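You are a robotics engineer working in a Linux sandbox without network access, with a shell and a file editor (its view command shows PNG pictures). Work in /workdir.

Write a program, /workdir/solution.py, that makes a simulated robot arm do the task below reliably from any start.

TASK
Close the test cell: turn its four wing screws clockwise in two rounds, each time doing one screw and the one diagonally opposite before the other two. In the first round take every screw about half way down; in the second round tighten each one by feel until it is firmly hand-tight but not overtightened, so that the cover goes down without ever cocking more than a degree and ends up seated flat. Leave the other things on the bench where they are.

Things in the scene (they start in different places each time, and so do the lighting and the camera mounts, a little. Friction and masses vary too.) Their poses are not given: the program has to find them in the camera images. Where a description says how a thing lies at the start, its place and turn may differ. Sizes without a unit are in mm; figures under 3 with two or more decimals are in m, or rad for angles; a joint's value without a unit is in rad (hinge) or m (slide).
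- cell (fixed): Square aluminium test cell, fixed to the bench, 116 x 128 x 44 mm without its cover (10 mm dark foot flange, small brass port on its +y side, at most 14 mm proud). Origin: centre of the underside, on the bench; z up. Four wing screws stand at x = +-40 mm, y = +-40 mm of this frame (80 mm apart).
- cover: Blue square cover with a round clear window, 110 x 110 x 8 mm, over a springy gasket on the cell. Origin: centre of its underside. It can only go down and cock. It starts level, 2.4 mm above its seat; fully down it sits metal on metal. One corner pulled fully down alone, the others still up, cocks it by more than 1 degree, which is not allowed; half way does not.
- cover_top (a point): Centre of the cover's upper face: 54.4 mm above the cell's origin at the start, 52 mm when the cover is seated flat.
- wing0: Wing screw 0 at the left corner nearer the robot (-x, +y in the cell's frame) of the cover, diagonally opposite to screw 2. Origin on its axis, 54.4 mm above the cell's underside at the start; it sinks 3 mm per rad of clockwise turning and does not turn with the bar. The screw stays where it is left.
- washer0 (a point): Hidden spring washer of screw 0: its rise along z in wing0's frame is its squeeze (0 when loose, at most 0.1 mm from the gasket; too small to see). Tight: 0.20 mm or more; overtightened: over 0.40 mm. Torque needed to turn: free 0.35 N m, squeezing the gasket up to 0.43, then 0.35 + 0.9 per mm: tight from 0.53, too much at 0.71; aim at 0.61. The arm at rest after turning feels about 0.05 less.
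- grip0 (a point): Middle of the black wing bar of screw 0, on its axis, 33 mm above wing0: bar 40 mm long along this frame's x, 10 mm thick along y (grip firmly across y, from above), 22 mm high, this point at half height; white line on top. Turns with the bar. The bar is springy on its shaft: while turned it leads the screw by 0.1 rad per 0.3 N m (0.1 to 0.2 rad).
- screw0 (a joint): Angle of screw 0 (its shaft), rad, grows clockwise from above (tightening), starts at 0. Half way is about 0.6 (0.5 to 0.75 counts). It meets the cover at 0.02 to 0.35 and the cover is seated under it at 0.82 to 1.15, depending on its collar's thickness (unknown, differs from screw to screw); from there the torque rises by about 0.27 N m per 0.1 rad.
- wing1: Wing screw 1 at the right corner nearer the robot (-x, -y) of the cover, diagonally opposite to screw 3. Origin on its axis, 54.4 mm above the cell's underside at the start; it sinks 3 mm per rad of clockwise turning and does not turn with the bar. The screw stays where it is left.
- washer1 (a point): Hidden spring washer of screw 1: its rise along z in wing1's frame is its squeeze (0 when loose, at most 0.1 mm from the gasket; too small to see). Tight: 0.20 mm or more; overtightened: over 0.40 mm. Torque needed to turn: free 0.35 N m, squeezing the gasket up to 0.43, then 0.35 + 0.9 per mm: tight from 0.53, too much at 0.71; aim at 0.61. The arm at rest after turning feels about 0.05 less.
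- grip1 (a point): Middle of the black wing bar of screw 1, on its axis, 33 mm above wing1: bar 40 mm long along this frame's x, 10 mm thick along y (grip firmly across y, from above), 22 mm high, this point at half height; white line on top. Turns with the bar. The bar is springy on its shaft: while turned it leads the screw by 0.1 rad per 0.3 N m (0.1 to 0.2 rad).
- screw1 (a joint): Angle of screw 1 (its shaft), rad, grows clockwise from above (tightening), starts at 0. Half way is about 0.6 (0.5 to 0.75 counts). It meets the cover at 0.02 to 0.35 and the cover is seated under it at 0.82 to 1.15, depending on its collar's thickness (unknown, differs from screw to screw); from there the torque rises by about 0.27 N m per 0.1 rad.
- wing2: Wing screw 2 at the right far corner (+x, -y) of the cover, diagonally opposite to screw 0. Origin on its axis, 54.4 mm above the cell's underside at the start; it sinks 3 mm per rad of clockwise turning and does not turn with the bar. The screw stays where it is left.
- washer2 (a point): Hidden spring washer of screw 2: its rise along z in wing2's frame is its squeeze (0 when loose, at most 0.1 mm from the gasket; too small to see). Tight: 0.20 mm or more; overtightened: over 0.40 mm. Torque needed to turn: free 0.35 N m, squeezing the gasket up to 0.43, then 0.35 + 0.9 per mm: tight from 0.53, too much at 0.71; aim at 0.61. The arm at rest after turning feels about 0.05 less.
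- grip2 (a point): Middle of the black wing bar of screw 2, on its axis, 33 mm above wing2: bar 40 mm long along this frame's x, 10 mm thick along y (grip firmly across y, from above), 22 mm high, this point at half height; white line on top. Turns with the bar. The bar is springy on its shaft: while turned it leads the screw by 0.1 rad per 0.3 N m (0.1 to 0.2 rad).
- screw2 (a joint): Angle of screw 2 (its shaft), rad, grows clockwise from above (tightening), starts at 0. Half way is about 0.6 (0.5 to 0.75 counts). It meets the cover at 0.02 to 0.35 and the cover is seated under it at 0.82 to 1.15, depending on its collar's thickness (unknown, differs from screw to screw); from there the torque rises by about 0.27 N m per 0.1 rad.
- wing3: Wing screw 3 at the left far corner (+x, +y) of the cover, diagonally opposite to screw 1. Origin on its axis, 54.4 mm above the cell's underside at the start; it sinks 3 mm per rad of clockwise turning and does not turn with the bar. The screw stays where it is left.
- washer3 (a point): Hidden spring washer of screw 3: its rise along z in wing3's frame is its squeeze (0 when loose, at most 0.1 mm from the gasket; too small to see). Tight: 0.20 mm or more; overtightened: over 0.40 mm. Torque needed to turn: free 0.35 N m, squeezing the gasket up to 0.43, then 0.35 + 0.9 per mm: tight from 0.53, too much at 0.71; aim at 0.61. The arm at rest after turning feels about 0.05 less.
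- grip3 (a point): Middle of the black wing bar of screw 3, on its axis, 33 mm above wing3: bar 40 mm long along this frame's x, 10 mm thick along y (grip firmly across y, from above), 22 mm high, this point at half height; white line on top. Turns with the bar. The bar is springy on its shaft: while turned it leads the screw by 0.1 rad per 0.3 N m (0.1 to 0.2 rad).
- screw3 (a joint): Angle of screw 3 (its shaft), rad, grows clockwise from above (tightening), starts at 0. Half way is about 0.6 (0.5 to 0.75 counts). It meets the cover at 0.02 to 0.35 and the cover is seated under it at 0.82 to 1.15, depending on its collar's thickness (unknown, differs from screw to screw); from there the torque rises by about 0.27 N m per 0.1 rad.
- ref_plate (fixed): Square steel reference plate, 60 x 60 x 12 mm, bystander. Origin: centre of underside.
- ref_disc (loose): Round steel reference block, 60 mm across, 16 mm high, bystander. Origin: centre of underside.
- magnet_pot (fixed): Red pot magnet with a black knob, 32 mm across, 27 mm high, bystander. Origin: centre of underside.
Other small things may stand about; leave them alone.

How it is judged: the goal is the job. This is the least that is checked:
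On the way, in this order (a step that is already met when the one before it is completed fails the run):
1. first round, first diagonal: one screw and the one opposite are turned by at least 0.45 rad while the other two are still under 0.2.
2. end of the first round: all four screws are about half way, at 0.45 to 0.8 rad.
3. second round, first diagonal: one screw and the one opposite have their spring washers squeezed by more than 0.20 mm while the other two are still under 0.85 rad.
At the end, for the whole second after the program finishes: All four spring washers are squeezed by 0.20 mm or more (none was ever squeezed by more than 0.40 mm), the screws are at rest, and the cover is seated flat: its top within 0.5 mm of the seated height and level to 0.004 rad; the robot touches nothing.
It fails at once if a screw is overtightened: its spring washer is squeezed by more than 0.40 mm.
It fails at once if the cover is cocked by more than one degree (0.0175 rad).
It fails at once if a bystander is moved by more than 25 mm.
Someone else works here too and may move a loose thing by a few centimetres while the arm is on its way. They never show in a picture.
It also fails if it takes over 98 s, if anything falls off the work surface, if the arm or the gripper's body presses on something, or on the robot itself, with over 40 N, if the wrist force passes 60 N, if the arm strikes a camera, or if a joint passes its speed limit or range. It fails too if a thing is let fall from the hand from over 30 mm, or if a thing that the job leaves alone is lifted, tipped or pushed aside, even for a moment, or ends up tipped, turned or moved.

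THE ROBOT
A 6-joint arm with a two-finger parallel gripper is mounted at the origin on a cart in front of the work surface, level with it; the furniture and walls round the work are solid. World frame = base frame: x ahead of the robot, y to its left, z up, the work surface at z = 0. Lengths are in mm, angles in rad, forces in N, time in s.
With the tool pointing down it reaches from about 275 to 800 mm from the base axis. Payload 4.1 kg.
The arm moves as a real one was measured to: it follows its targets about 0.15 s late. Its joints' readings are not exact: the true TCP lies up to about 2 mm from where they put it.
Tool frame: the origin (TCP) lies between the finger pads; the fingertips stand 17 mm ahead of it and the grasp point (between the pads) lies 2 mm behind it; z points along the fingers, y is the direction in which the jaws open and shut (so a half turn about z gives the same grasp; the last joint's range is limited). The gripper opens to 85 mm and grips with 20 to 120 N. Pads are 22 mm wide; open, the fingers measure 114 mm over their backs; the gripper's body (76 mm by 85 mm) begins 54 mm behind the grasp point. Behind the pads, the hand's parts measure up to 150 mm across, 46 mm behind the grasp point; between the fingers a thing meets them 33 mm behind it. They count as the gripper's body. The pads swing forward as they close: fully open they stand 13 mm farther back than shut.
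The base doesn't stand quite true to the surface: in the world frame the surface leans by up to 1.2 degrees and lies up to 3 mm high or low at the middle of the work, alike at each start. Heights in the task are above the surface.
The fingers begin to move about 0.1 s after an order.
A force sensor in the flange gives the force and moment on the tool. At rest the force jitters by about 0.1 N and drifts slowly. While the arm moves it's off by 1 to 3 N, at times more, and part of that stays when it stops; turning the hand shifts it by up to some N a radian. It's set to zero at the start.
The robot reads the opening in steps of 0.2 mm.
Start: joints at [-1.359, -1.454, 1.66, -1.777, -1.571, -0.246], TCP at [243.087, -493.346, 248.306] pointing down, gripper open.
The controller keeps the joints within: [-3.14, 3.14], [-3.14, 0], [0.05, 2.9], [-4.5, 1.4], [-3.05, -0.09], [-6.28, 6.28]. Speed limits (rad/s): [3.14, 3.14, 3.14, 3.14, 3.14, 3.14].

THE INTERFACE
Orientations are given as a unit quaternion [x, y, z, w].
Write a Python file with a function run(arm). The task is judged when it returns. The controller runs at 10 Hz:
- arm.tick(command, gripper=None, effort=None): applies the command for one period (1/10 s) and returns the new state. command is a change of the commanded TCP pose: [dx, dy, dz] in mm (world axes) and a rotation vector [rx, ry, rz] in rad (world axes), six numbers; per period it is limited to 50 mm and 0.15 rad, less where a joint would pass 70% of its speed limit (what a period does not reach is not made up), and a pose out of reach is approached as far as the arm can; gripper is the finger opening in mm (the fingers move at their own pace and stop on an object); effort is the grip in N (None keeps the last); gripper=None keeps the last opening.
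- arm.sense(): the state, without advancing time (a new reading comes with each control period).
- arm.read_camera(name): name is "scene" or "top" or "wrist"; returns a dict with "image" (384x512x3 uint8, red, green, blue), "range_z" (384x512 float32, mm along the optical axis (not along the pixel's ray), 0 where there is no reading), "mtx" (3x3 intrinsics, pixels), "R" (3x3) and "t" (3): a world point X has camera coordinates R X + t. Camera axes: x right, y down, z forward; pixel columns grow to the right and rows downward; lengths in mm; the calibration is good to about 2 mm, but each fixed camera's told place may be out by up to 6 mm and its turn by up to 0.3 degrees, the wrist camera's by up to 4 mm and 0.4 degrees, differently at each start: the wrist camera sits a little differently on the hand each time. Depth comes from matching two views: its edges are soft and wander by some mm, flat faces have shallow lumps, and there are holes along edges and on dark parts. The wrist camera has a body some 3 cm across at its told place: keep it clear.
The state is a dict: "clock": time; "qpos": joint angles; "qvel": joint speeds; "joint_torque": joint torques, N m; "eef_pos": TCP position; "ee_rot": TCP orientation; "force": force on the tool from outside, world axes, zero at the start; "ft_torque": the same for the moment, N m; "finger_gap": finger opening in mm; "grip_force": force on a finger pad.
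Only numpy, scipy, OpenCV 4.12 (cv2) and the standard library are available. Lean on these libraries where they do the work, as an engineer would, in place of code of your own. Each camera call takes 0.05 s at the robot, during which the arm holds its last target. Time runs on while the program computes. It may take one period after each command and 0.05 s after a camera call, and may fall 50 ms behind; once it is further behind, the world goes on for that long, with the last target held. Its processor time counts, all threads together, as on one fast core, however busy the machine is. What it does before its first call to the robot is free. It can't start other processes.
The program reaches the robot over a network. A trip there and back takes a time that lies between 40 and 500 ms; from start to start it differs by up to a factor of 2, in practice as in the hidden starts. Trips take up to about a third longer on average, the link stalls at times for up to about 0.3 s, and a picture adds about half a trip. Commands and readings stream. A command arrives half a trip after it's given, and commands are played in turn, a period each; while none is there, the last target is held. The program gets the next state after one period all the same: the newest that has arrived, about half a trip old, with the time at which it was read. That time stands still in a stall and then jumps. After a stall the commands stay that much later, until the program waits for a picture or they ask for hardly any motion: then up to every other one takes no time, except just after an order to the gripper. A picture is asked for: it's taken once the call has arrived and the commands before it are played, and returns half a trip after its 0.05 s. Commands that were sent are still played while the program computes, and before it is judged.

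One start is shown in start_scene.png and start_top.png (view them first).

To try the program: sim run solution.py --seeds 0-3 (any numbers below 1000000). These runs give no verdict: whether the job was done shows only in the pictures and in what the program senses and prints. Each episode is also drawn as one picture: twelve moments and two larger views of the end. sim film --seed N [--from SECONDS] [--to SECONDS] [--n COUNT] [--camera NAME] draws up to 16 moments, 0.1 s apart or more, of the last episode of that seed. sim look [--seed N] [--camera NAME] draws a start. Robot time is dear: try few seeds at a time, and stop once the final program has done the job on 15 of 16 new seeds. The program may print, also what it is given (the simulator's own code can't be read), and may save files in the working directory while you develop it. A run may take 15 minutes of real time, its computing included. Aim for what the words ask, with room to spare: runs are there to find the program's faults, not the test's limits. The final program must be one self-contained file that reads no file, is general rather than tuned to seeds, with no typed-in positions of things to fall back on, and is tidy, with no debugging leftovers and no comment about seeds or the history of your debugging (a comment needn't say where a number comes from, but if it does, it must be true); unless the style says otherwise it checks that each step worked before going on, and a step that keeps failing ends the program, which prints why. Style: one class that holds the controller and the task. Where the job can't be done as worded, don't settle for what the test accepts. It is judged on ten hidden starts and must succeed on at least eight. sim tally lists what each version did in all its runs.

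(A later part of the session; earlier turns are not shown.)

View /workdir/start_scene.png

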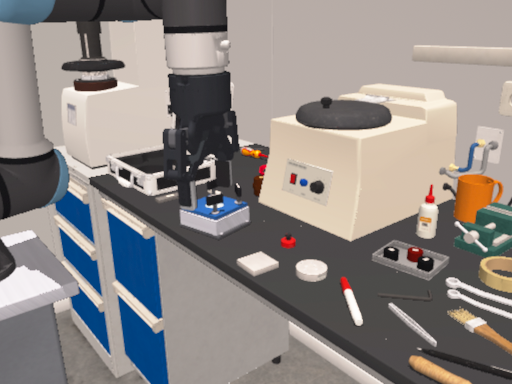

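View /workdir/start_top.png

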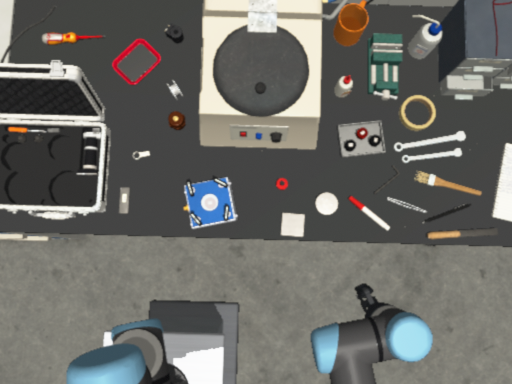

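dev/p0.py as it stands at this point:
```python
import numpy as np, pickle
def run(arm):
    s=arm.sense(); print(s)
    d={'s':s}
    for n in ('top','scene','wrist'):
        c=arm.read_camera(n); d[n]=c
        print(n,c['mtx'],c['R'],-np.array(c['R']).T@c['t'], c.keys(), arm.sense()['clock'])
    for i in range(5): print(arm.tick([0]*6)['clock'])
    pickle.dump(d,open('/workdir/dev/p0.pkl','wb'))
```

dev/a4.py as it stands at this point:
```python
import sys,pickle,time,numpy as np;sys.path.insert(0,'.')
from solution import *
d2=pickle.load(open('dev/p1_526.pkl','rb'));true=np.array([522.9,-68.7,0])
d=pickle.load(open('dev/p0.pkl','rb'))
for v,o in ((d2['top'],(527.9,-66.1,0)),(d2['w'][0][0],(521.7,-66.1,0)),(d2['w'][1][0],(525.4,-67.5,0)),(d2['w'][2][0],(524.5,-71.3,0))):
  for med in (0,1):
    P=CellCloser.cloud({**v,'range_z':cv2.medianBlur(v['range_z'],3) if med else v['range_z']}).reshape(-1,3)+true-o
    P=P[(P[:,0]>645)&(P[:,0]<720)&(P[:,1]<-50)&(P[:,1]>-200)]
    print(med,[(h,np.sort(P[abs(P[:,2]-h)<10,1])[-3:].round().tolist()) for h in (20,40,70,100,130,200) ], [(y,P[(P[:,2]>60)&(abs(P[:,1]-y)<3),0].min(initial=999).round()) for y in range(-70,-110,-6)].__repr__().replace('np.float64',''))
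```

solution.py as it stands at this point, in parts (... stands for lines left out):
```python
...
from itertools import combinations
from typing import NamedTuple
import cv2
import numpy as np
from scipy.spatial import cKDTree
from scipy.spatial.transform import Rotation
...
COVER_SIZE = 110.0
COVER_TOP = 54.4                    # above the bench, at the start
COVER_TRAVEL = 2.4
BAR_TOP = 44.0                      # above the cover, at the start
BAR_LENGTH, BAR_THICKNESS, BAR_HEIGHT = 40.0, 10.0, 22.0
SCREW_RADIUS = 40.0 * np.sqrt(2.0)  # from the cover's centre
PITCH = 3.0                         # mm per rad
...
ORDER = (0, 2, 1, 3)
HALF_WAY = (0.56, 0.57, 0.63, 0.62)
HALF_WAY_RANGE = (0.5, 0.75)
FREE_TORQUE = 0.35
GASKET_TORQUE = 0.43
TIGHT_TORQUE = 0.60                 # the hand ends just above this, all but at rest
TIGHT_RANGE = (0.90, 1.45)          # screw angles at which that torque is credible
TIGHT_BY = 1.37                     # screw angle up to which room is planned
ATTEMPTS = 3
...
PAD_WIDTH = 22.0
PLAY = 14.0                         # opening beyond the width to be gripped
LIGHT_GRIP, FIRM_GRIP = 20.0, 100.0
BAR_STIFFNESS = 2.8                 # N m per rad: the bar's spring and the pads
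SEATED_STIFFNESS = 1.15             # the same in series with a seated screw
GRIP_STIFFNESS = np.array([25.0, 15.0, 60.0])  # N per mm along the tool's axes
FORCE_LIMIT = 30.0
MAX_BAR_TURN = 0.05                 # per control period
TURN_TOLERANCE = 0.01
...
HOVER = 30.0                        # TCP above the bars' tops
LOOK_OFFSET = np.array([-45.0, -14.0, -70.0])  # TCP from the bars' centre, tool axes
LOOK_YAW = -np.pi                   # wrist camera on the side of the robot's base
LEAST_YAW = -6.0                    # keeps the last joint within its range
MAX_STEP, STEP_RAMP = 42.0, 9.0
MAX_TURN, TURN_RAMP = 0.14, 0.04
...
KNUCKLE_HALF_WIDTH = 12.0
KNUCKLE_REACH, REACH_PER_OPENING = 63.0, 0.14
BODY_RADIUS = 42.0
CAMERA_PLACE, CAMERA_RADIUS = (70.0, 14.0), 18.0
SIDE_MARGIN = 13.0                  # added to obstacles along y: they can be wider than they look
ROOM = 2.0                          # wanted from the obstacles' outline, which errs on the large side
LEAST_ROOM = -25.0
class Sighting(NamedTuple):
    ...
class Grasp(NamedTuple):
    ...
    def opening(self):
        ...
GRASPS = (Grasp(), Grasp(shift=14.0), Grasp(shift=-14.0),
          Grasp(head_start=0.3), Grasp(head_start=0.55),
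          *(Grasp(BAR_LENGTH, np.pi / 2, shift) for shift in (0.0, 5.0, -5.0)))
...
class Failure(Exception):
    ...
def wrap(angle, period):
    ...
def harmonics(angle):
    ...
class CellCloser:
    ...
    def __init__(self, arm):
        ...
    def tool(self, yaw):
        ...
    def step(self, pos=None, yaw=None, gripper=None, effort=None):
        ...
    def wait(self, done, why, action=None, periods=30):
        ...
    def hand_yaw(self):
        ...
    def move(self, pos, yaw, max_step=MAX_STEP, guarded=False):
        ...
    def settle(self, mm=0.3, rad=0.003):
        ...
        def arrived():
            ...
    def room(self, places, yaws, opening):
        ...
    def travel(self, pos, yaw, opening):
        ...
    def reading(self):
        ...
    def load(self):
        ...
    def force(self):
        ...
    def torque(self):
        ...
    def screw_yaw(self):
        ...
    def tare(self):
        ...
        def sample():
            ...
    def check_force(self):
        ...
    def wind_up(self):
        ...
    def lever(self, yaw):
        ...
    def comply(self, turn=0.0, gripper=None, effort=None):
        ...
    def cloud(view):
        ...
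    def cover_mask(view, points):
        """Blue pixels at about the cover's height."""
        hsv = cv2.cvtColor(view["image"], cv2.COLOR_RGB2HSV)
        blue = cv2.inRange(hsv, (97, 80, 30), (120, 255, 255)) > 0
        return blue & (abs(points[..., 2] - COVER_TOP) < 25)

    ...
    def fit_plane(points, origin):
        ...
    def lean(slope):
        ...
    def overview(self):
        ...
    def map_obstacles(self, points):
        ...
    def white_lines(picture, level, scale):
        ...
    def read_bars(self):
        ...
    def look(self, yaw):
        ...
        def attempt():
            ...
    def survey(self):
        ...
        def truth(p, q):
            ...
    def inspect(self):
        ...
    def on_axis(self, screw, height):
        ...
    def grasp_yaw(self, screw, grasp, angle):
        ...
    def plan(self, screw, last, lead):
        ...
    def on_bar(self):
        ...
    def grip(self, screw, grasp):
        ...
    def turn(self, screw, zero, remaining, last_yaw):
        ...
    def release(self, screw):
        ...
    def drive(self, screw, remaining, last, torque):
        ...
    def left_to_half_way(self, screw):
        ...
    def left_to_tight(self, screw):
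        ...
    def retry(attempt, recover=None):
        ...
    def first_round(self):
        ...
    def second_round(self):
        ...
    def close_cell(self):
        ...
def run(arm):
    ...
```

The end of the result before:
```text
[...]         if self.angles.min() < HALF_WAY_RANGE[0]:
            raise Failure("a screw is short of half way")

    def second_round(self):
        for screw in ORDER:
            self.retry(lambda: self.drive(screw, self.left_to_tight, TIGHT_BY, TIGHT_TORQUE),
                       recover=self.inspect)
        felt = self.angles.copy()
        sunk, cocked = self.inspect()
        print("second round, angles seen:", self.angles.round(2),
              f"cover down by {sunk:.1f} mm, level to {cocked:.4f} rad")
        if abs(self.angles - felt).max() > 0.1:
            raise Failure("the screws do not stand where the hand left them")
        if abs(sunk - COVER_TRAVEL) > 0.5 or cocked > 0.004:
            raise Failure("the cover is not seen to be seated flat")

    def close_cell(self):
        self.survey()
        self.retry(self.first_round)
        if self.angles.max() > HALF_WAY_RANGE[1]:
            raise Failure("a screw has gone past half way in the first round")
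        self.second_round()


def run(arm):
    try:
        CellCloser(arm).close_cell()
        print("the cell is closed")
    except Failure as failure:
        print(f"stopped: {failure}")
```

```bash
cd /workdir; (cat solution.py; cat <<'E'

def run(arm):
    import pickle
    V=[]
    class W:
        sense=arm.sense;tick=arm.tick
        def read_camera(s,n):
            v=arm.read_camera(n);V.append(v);return v
    c=CellCloser(W());c.survey();pickle.dump(V,open('/workdir/dev/v5.pkl','wb'))
E
) > dev/t.py; sim run dev/t.py --seeds 5; python3 -c "
import pickle,cv2,numpy as np
V=pickle.load(open('dev/v5.pkl','rb'))
cv2.imwrite('dev/o.png',np.hstack([v['image'][...,::-1] for v in V[1:]]))
for v in V[1:]: print(cv2.cvtColor(v['image'],cv2.COLOR_RGB2HSV)[130,180:230:6].tolist())"
```

View /workdir/dev/o.png

```text
seed 5: stopped at 0.00 s: the program stopped with an error, or used up its computing time (0.0 s)
  peaks (forces smoothed over 0.04 s; joint_speed as a share of its limit): {'wrist_N': 0.0, 'joint_speed': 0.0}
  printed:
    Traceback (most recent call last):
      File "/workdir/dev/t.py", line 629, in run
        c=CellCloser(W());c.survey();pickle.dump(V,open('/workdir/dev/v5.pkl','wb'))
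      File "/workdir/dev/t.py", line 118, in __init__
        self.state = arm.sense()
                     ~~~~~~~~~^^
    TypeError: make.<locals>.<lambda>() takes 0 positional arguments but 1 was given
1 run
Traceback (most recent call last):
  File "<string>", line 3, in <module>
    V=pickle.load(open('dev/v5.pkl','rb'))
                  ~~~~^^^^^^^^^^^^^^^^^^^
FileNotFoundError: [Errno 2] No such file or directory: 'dev/v5.pkl'
```

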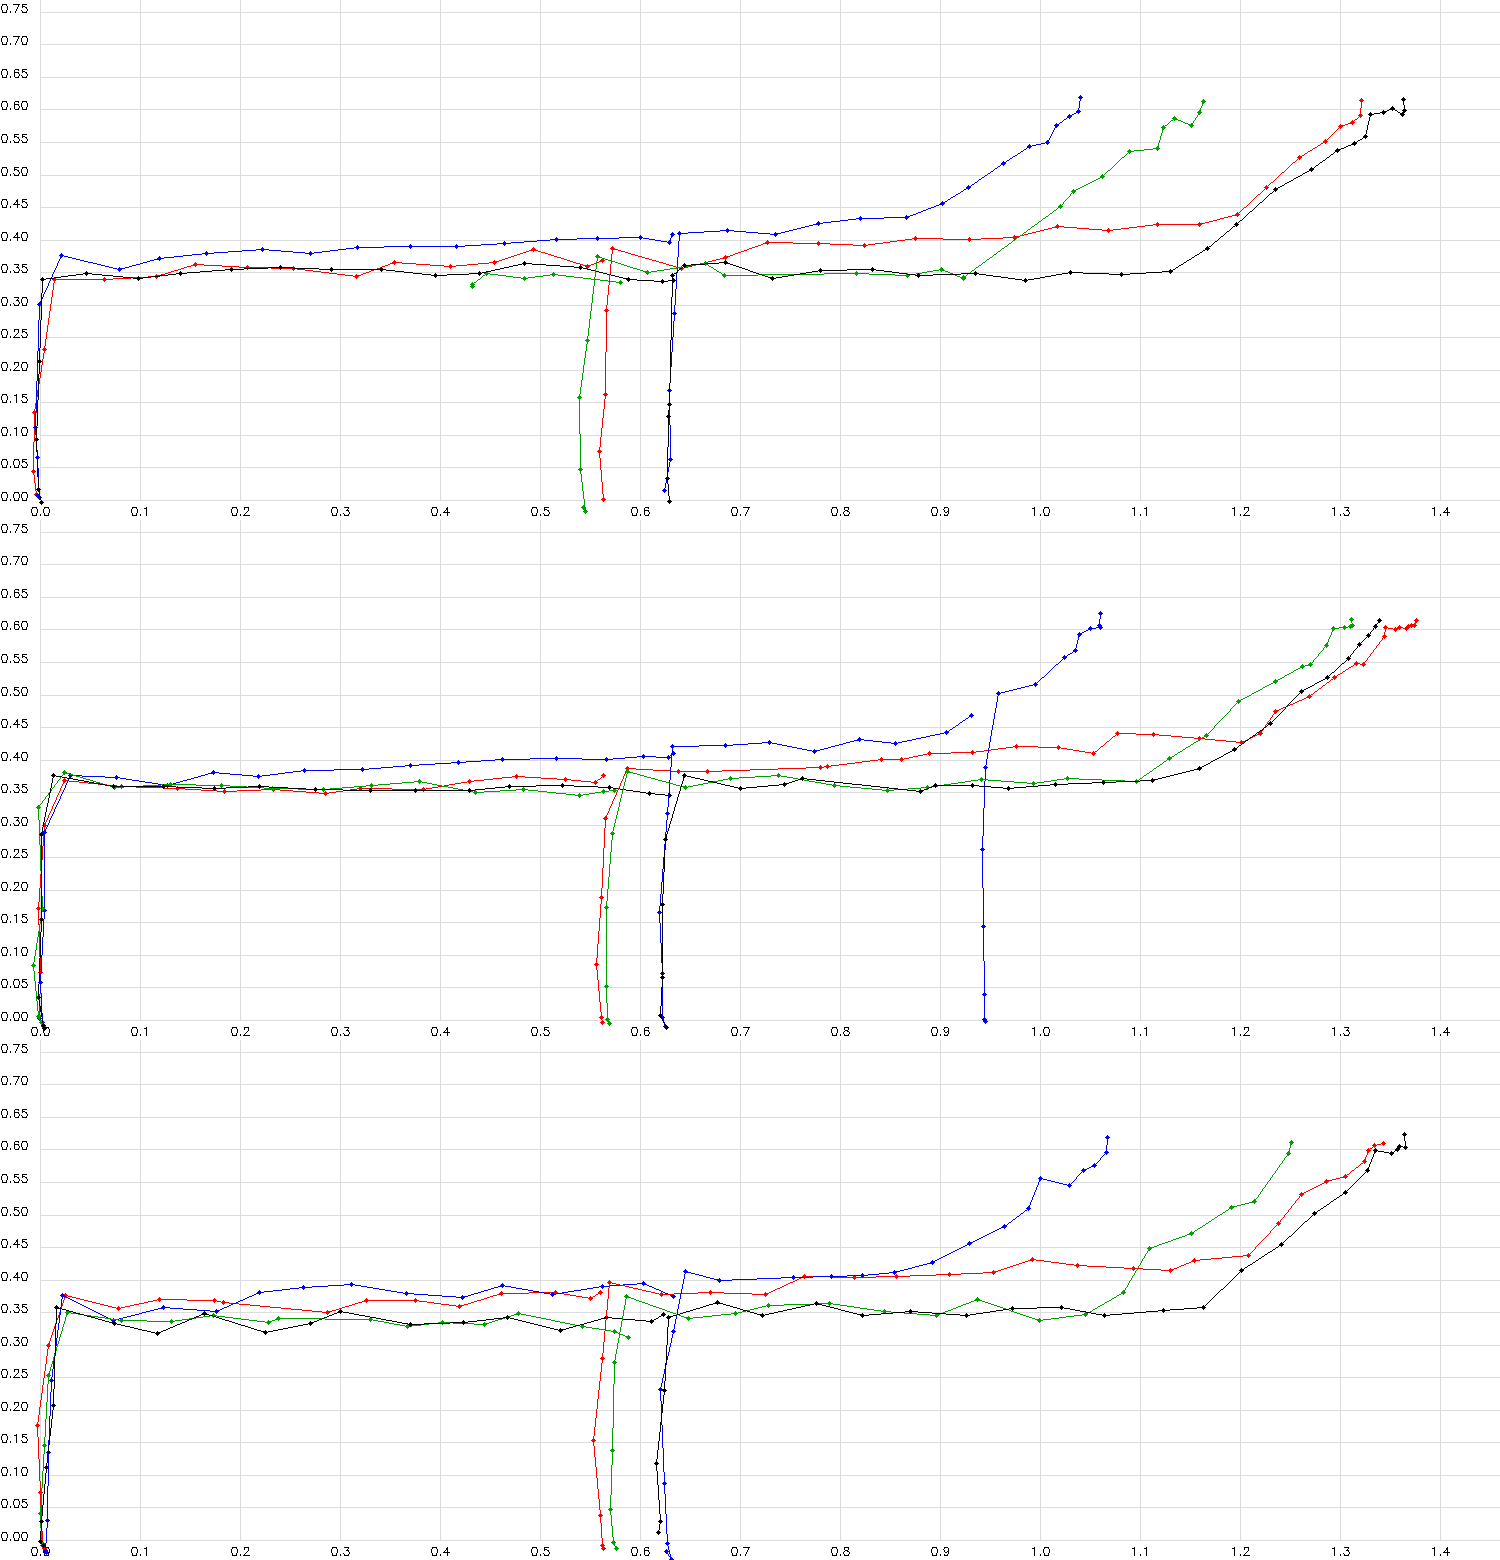

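```bash
cd /workdir; sed -i 's/sense=arm.sense;tick=arm.tick/sense=staticmethod(arm.sense);tick=staticmethod(arm.tick)/' dev/t.py; sim run dev/t.py --seeds 5; python3 -c "
import pickle,cv2,numpy as np
V=pickle.load(open('dev/v5.pkl','rb'))
cv2.imwrite('dev/o.png',np.hstack([v['image'][...,::-1] for v in V[1:]]))
for v in V[1:]: print(cv2.cvtColor(v['image'],cv2.COLOR_RGB2HSV)[130,180:230:6].tolist())"
```

View /workdir/dev/o.png

```text
seed 5: ran (7.22 s)
  peaks (forces smoothed over 0.04 s; joint_speed as a share of its limit): {'wrist_N': 1.12, 'joint_speed': 0.42}
  printed:
    trying again: the wrist camera does not show the cover
seed 5 drawn, picture: /workdir/pics/film_18_5.png
1 run
[[96, 111, 255], [96, 106, 255], [96, 103, 255], [96, 103, 255], [96, 105, 255], [96, 106, 255], [96, 103, 255], [0, 0, 255], [0, 0, 255]]
[[97, 112, 255], [97, 113, 255], [97, 112, 255], [96, 109, 255], [97, 118, 255], [0, 0, 255], [0, 0, 255], [0, 0, 255], [0, 0, 255]]
[[106, 158, 247], [106, 157, 248], [106, 156, 248], [106, 156, 248], [106, 156, 248], [106, 156, 248], [109, 181, 217], [0, 0, 254], [90, 1, 254]]
```

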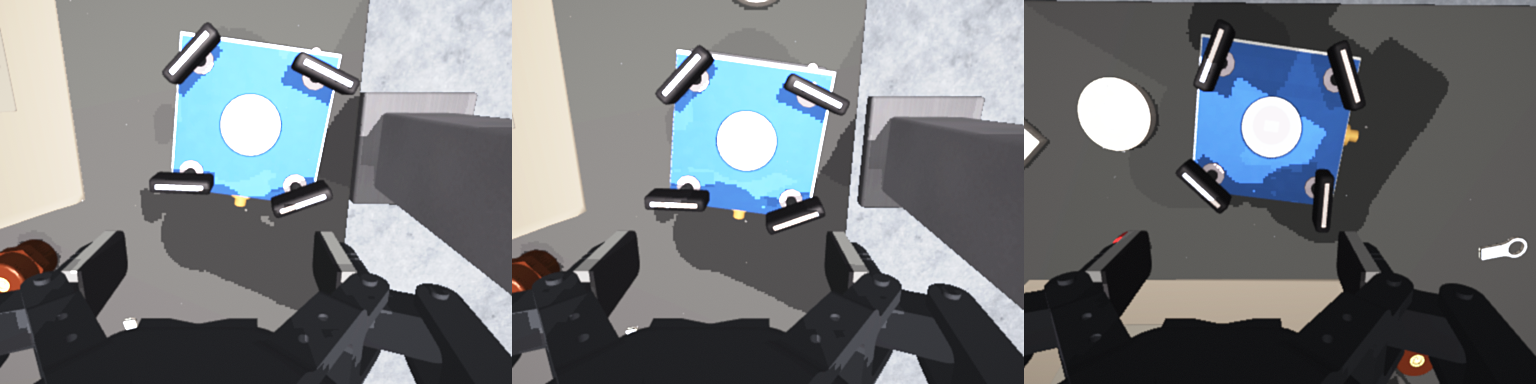

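```bash
cd /workdir; python3 - <<'E'
s=open('solution.py').read()
s=s.replace("(97, 80, 30), (120, 255, 255)","(87, 50, 30), (122, 255, 255)").replace('"""Blue pixels at about the cover\'s height."""','"""Blue pixels (cyan where overexposed) at about the cover\'s height."""')
open('solution.py','w').write(s)
E
cat > dev/expo.py <<'E'
import sys,pickle,numpy as np;sys.path.insert(0,'.')
from solution import *
np.set_printoptions(precision=3,suppress=True,linewidth=200)
d=pickle.load(open('dev/p0.pkl','rb'));V=pickle.load(open('dev/v5.pkl','rb'));d2=pickle.load(open('dev/p1_526.pkl','rb'))
class A:
    def sense(s): return d['s']
    def read_camera(s,n): return s.v
a=A();c=CellCloser(a);c.pos[2]=166
for top,W in((V[0],V[1:]),(d2['top'],[w[0] for w in d2['w']])):
  for g in(.4,1,1.3,1.6):
    f=lambda v:{**v,'image':np.clip(v['image']*float(g),0,255).astype('u1')}
    a.v=f(top);c.overview();o=[c.centre.round(1)]
    for w in W:
        a.v=f(w)
        try: r=c.read_bars();o.append((r.centre.round(1).tolist(),r.bars[0].round(3).item()))
        except Failure as e:o.append(str(e))
    print(g,*o)
E
python3 dev/expo.py; sim run solution.py --seeds 1000-1003
```

```text
0.4 [ 502.7 -149.1   92.8] ([501.7, -153.7, 96.1], -0.448) ([502.1, -153.6, 96.0], -0.455) ([500.2, -148.9, 96.0], -0.437)
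1 [ 502.7 -149.1   92.8] ([501.7, -153.7, 96.1], -0.447) ([502.1, -153.6, 96.0], -0.457) ([500.2, -148.9, 96.0], -0.436)
1.3 [ 502.8 -148.1   92.8] ([501.6, -153.8, 96.1], -0.449) ([501.8, -154.0, 96.0], -0.462) ([500.2, -148.9, 96.0], -0.438)
1.6 [ 502.8 -147.6   92.9] the wrist camera does not show the cover the wrist camera does not show the cover ([500.2, -148.9, 96.0], -0.438)
0.4 [528.  -66.   95.5] ([521.8, -66.2, 96.1], -0.538) ([525.4, -67.5, 96.0], -0.55) ([524.4, -71.3, 95.9], -0.55)
1 [528.  -66.   95.5] ([521.8, -66.2, 96.1], -0.538) ([525.4, -67.5, 96.0], -0.55) ([524.4, -71.3, 95.9], -0.55)
1.3 [528.3 -66.1  95.5] ([522.0, -66.1, 96.1], -0.538) ([525.4, -67.4, 96.0], -0.551) ([524.6, -71.2, 95.9], -0.55)
1.6 [528.3 -66.1  95.5] ([522.0, -66.0, 96.1], -0.539) ([525.4, -67.4, 96.0], -0.552) ([524.6, -71.2, 95.9], -0.549)
seed 1000: ran (62.7 s)
  peaks (forces smoothed over 0.04 s; joint_speed as a share of its limit): {'wrist_N': 7.17, 'joint_speed': 0.48}
  printed:
    screw 0 at 0.57 rad, 0.42 N m
    screw 2 at 0.64 rad, 0.40 N m
    screw 1 at 0.58 rad, 0.35 N m
    screw 3 at 0.63 rad, 0.36 N m
    first round, angles seen: [0.57 0.58 0.63 0.63]
    screw 0 at 1.18 rad, 0.60 N m
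    screw 2 at 1.04 rad, 0.61 N m
    screw 1 at 1.31 rad, 0.61 N m
    screw 3 at 1.34 rad, 0.62 N m
    second round, angles seen: [1.16 1.29 1.02 1.33] cover down by 2.2 mm, level to 0.0006 rad
    the cell is closed
seed 1001: ran (60.52 s)
  peaks (forces smoothed over 0.04 s; joint_speed as a share of its limit): {'wrist_N': 5.52, 'joint_speed': 0.47}
  printed:
    screw 0 at 0.57 rad, 0.37 N m
    screw 2 at 0.64 rad, 0.39 N m
    screw 1 at 0.58 rad, 0.35 N m
    screw 3 at 0.63 rad, 0.35 N m
    first round, angles seen: [0.56 0.57 0.63 0.62]
    screw 0 at 1.34 rad, 0.61 N m
    screw 2 at 1.04 rad, 0.61 N m
    screw 1 at 1.30 rad, 0.60 N m
    screw 3 at 1.35 rad, 0.61 N m
    second round, angles seen: [1.33 1.29 1.03 1.33] cover down by 2.4 mm, level to 0.0010 rad
    the cell is closed
seed 1002: ran (59.05 s)
  peaks (forces smoothed over 0.04 s; joint_speed as a share of its limit): {'wrist_N': 5.27, 'joint_speed': 0.47}
  printed:
    screw 0 at 0.57 rad, 0.38 N m
    screw 2 at 0.64 rad, 0.41 N m
    screw 1 at 0.59 rad, 0.34 N m
    screw 3 at 0.63 rad, 0.35 N m
    first round, angles seen: [0.57 0.58 0.63 0.63]
    screw 0 at 1.24 rad, 0.61 N m
    screw 2 at 1.04 rad, 0.60 N m
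    screw 1 at 1.18 rad, 0.61 N m
    screw 3 at 1.34 rad, 0.60 N m
    second round, angles seen: [1.24 1.17 1.03 1.33] cover down by 2.3 mm, level to 0.0012 rad
    the cell is closed
seed 1003: ran (67.06 s)
  peaks (forces smoothed over 0.04 s; joint_speed as a share of its limit): {'wrist_N': 6.13, 'joint_speed': 0.49}
  printed:
    screw 0 at 0.57 rad, 0.39 N m
    screw 2 at 0.64 rad, 0.40 N m
    screw 1 at 0.58 rad, 0.35 N m
    screw 3 at 0.63 rad, 0.34 N m
    first round, angles seen: [0.55 0.53 0.62 0.62]
    screw 0 at 1.12 rad, 0.61 N m
    screw 2 at 0.96 rad, 0.53 N m
    screw 2 at 1.04 rad, 0.60 N m
    screw 1 at 1.14 rad, 0.61 N m
    screw 3 at 1.35 rad, 0.61 N m
    second round, angles seen: [1.11 1.12 1.02 1.33] cover down by 2.4 mm, level to 0.0002 rad
    the cell is closed
seed 1000 drawn, picture: /workdir/pics/film_22_1000.png
seed 1001 drawn, picture: /workdir/pics/film_22_1001.png
seed 1002 drawn, picture: /workdir/pics/film_22_1002.png
seed 1003 drawn, picture: /workdir/pics/film_22_1003.png
4 run
```

View /workdir/pics/film_22_1003.png

```bash
cd /workdir; sim run solution.py --seeds 1004-1009 | tee dev/b.txt | grep -v "screw . at 0.[56]\|drawn"
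```

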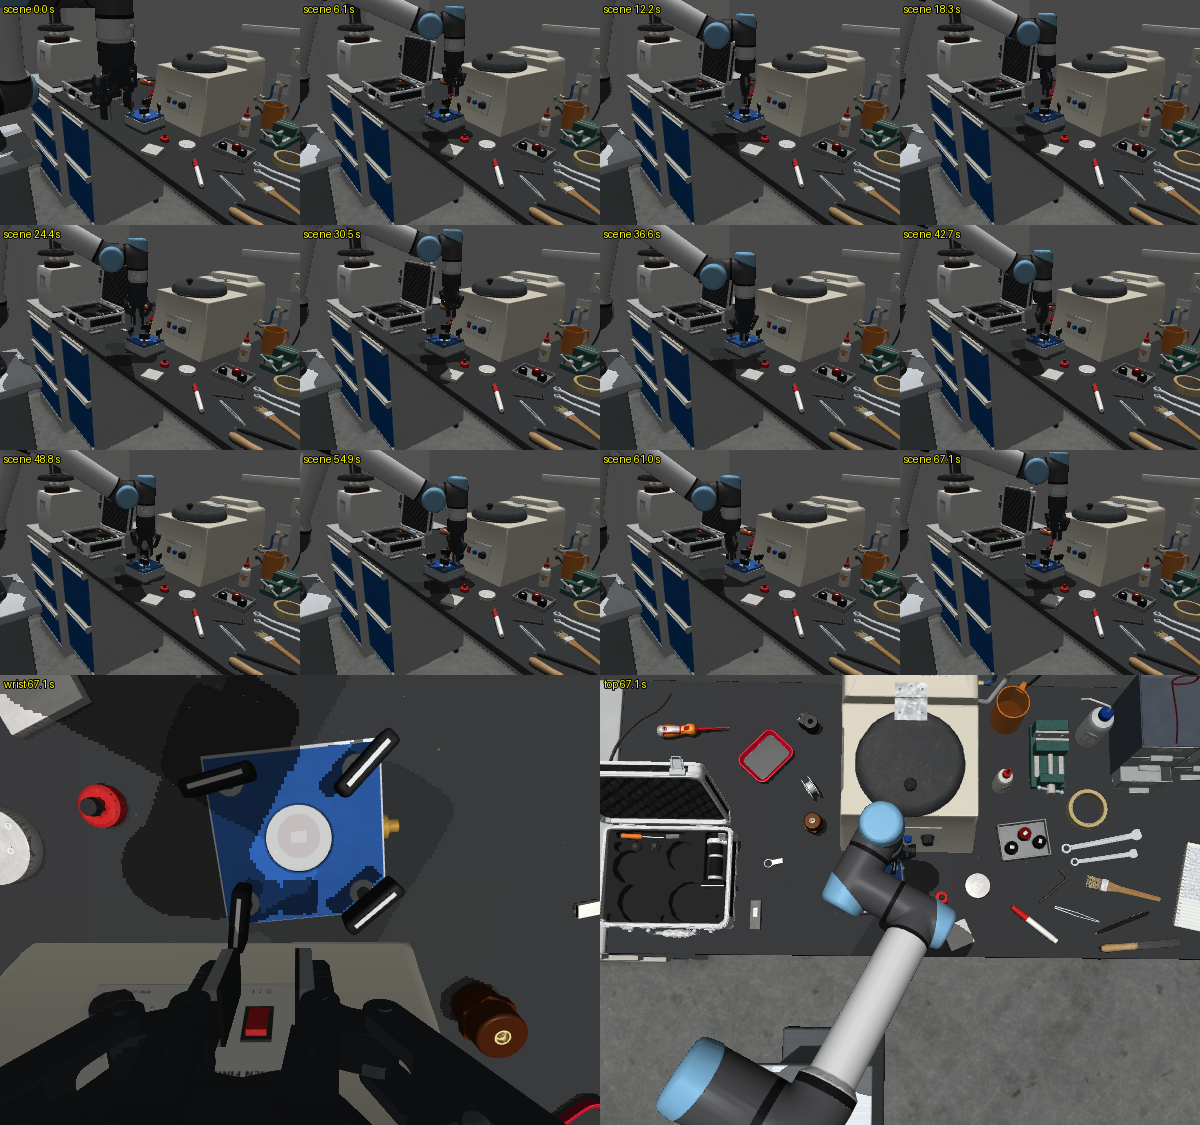

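```text
seed 1004: ran (60.09 s)
  peaks (forces smoothed over 0.04 s; joint_speed as a share of its limit): {'wrist_N': 4.95, 'joint_speed': 0.47}
  printed:
    first round, angles seen: [0.56 0.57 0.62 0.62]
    screw 0 at 1.16 rad, 0.61 N m
    screw 2 at 1.04 rad, 0.61 N m
    screw 1 at 1.09 rad, 0.61 N m
    screw 3 at 1.35 rad, 0.61 N m
    second round, angles seen: [1.14 1.08 1.02 1.34] cover down by 2.4 mm, level to 0.0006 rad
    the cell is closed
seed 1005: ran (61.08 s)
  peaks (forces smoothed over 0.04 s; joint_speed as a share of its limit): {'wrist_N': 7.62, 'joint_speed': 0.48}
  printed:
    first round, angles seen: [0.57 0.57 0.63 0.63]
    screw 0 at 1.08 rad, 0.61 N m
    screw 2 at 1.02 rad, 0.61 N m
    screw 1 at 1.03 rad, 0.60 N m
    screw 3 at 1.34 rad, 0.62 N m
    second round, angles seen: [1.06 1.02 1.02 1.33] cover down by 2.2 mm, level to 0.0010 rad
    the cell is closed
seed 1006: ran (62.68 s)
  peaks (forces smoothed over 0.04 s; joint_speed as a share of its limit): {'wrist_N': 6.04, 'joint_speed': 0.48}
  printed:
    first round, angles seen: [0.56 0.58 0.63 0.63]
    screw 0 at 1.08 rad, 0.61 N m
    screw 2 at 1.04 rad, 0.60 N m
    screw 1 at 1.26 rad, 0.61 N m
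    screw 3 at 1.34 rad, 0.60 N m
    second round, angles seen: [1.08 1.25 1.03 1.33] cover down by 2.2 mm, level to 0.0003 rad
    the cell is closed
seed 1007: ran (62.82 s)
  peaks (forces smoothed over 0.04 s; joint_speed as a share of its limit): {'wrist_N': 5.76, 'joint_speed': 0.48}
  printed:
    first round, angles seen: [0.57 0.58 0.64 0.63]
    screw 0 at 1.16 rad, 0.61 N m
    screw 2 at 1.04 rad, 0.60 N m
    screw 1 at 1.07 rad, 0.61 N m
    screw 3 at 1.33 rad, 0.62 N m
    second round, angles seen: [1.15 1.05 1.03 1.33] cover down by 2.1 mm, level to 0.0005 rad
    the cell is closed
seed 1008: ran (60.26 s)
  peaks (forces smoothed over 0.04 s; joint_speed as a share of its limit): {'wrist_N': 7.32, 'joint_speed': 0.48}
  printed:
    first round, angles seen: [0.56 0.54 0.63 0.62]
    screw 0 at 1.03 rad, 0.61 N m
    screw 2 at 1.04 rad, 0.61 N m
    screw 1 at 1.07 rad, 0.62 N m
    screw 3 at 1.35 rad, 0.61 N m
    second round, angles seen: [1.02 1.06 1.02 1.33] cover down by 2.2 mm, level to 0.0011 rad
    the cell is closed
seed 1009: ran (61.3 s)
  peaks (forces smoothed over 0.04 s; joint_speed as a share of its limit): {'wrist_N': 8.39, 'joint_speed': 0.48}
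  printed:
    first round, angles seen: [0.56 0.57 0.62 0.62]
    screw 0 at 1.08 rad, 0.60 N m
    screw 2 at 1.02 rad, 0.62 N m
    screw 1 at 1.19 rad, 0.61 N m
    screw 3 at 1.35 rad, 0.61 N m
    second round, angles seen: [1.07 1.17 1.02 1.34] cover down by 2.2 mm, level to 0.0013 rad
    the cell is closed
6 run
```

```bash
cd /workdir; sim run solution.py --seeds 1010-1015 | tee dev/c.txt | grep -v "screw . at 0.[56]\|drawn"; (cat solution.py; cat <<'E'

def run(arm):
    c=CellCloser(arm);c.survey()
    for i in (0,2):
        c.drive(i,c.left_to_half_way,HALF_WAY[i],GASKET_TORQUE);print(np.round(c.inspect(),4))
E
) > dev/t.py; sim run dev/t.py --seeds 1008; sim tally solution.py; grep -n "seed\|/workdir\|open(" solution.py; awk 'length>112' solution.py
```

```text
seed 1010: ran (62.02 s)
  peaks (forces smoothed over 0.04 s; joint_speed as a share of its limit): {'wrist_N': 6.48, 'joint_speed': 0.48}
  printed:
    first round, angles seen: [0.57 0.55 0.63 0.63]
    screw 0 at 1.06 rad, 0.61 N m
    screw 2 at 1.04 rad, 0.61 N m
    screw 1 at 1.13 rad, 0.61 N m
    screw 3 at 1.34 rad, 0.60 N m
    second round, angles seen: [1.06 1.11 1.03 1.33] cover down by 2.3 mm, level to 0.0016 rad
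    the cell is closed
seed 1011: ran (63.66 s)
  peaks (forces smoothed over 0.04 s; joint_speed as a share of its limit): {'wrist_N': 14.68, 'joint_speed': 0.47}
  printed:
    first round, angles seen: [0.55 0.58 0.63 0.63]
    screw 0 at 1.31 rad, 0.61 N m
    screw 2 at 1.04 rad, 0.61 N m
    screw 1 at 1.22 rad, 0.61 N m
    screw 3 at 1.34 rad, 0.62 N m
    second round, angles seen: [1.3  1.22 1.04 1.33] cover down by 2.3 mm, level to 0.0004 rad
    the cell is closed
seed 1012: ran (63.16 s)
  peaks (forces smoothed over 0.04 s; joint_speed as a share of its limit): {'wrist_N': 5.16, 'joint_speed': 0.47}
  printed:
    first round, angles seen: [0.56 0.57 0.63 0.63]
    screw 0 at 1.20 rad, 0.61 N m
    screw 2 at 1.04 rad, 0.61 N m
    screw 1 at 1.14 rad, 0.61 N m
    screw 3 at 1.35 rad, 0.60 N m
    second round, angles seen: [1.18 1.12 1.02 1.34] cover down by 2.3 mm, level to 0.0007 rad
    the cell is closed
seed 1013: ran (63.23 s)
  peaks (forces smoothed over 0.04 s; joint_speed as a share of its limit): {'wrist_N': 7.14, 'joint_speed': 0.47}
  printed:
    first round, angles seen: [0.56 0.58 0.63 0.62]
    screw 0 at 1.13 rad, 0.60 N m
    screw 2 at 1.04 rad, 0.61 N m
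    screw 1 at 1.28 rad, 0.62 N m
    screw 3 at 1.35 rad, 0.60 N m
    second round, angles seen: [1.11 1.27 1.03 1.33] cover down by 2.3 mm, level to 0.0002 rad
    the cell is closed
seed 1014: ran (59.73 s)
  peaks (forces smoothed over 0.04 s; joint_speed as a share of its limit): {'wrist_N': 6.3, 'joint_speed': 0.48}
  printed:
    first round, angles seen: [0.56 0.53 0.63 0.62]
    screw 0 at 1.18 rad, 0.61 N m
    screw 2 at 1.05 rad, 0.61 N m
    screw 1 at 1.29 rad, 0.61 N m
    screw 3 at 1.34 rad, 0.60 N m
    second round, angles seen: [1.17 1.27 1.02 1.33] cover down by 2.3 mm, level to 0.0006 rad
    the cell is closed
seed 1015: ran (66.68 s)
  peaks (forces smoothed over 0.04 s; joint_speed as a share of its limit): {'wrist_N': 12.17, 'joint_speed': 0.47}
  printed:
    first round, angles seen: [0.57 0.58 0.64 0.63]
    screw 0 at 1.35 rad, 0.61 N m
    screw 2 at 1.05 rad, 0.60 N m
    screw 1 at 1.30 rad, 0.62 N m
    screw 3 at 1.31 rad, 0.61 N m
    second round, angles seen: [1.34 1.3  1.03 1.31] cover down by 2.3 mm, level to 0.0012 rad
    the cell is closed
6 run
seed 1008: ran (21.26 s)
  peaks (forces smoothed over 0.04 s; joint_speed as a share of its limit): {'wrist_N': 4.52, 'joint_speed': 0.43}
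  printed:
    screw 0 at 0.57 rad, 0.41 N m
    [0.5464 0.0142]
    screw 2 at 0.64 rad, 0.41 N m
    [1.413e+00 8.000e-04]
seed 1008 drawn, picture: /workdir/pics/film_35_1008.png
1 run
versions 1-4: 4 runs
version 5, dev/t.py: 1 runs, on seeds 3; peak wrist force 45 N, highest fall 0 mm, largest shift of a thing to be left alone 0 mm
version 6, dev/t.py: 1 runs, on seeds 12; peak wrist force 26 N, highest fall 0 mm, largest shift of a thing to be left alone 0 mm
version 7, dev/t.py: 1 runs, on seeds 4; peak wrist force 5 N, highest fall 0 mm, largest shift of a thing to be left alone 0 mm
version 8, dev/t.py: 1 runs, on seeds 80; peak wrist force 30 N, highest fall 0 mm, largest shift of a thing to be left alone 0 mm
version 9, dev/t.py: 1 runs, on seeds 80; peak wrist force 8 N, highest fall 0 mm, largest shift of a thing to be left alone 0 mm
version 10, dev/t.py: 3 runs, on seeds 25,53,98; peak wrist force 41 N, highest fall 0 mm, largest shift of a thing to be left alone 0 mm
version 11, dev/t.py: 3 runs, on seeds 25,53,98; peak wrist force 7 N, highest fall 0 mm, largest shift of a thing to be left alone 0 mm
version 12, dev/t.py: 1 runs, on seeds 5; peak wrist force 6 N, highest fall 0 mm, largest shift of a thing to be left alone 0 mm
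version 13, dev/t.py: 1 runs, on seeds 5; peak wrist force 0 N, highest fall 0 mm, largest shift of a thing to be left alone 0 mm
version 14, dev/t.py: 1 runs, on seeds 5; peak wrist force 1 N, highest fall 0 mm, largest shift of a thing to be left alone 0 mm
version 15, solution.py as it stands: 16 runs, on seeds 1000-1015; peak wrist force 15 N, highest fall 0 mm, largest shift of a thing to be left alone 0 mm
version 16, dev/t.py: 1 runs, on seeds 1008; peak wrist force 4 N, highest fall 0 mm, largest shift of a thing to be left alone 0 mm
```

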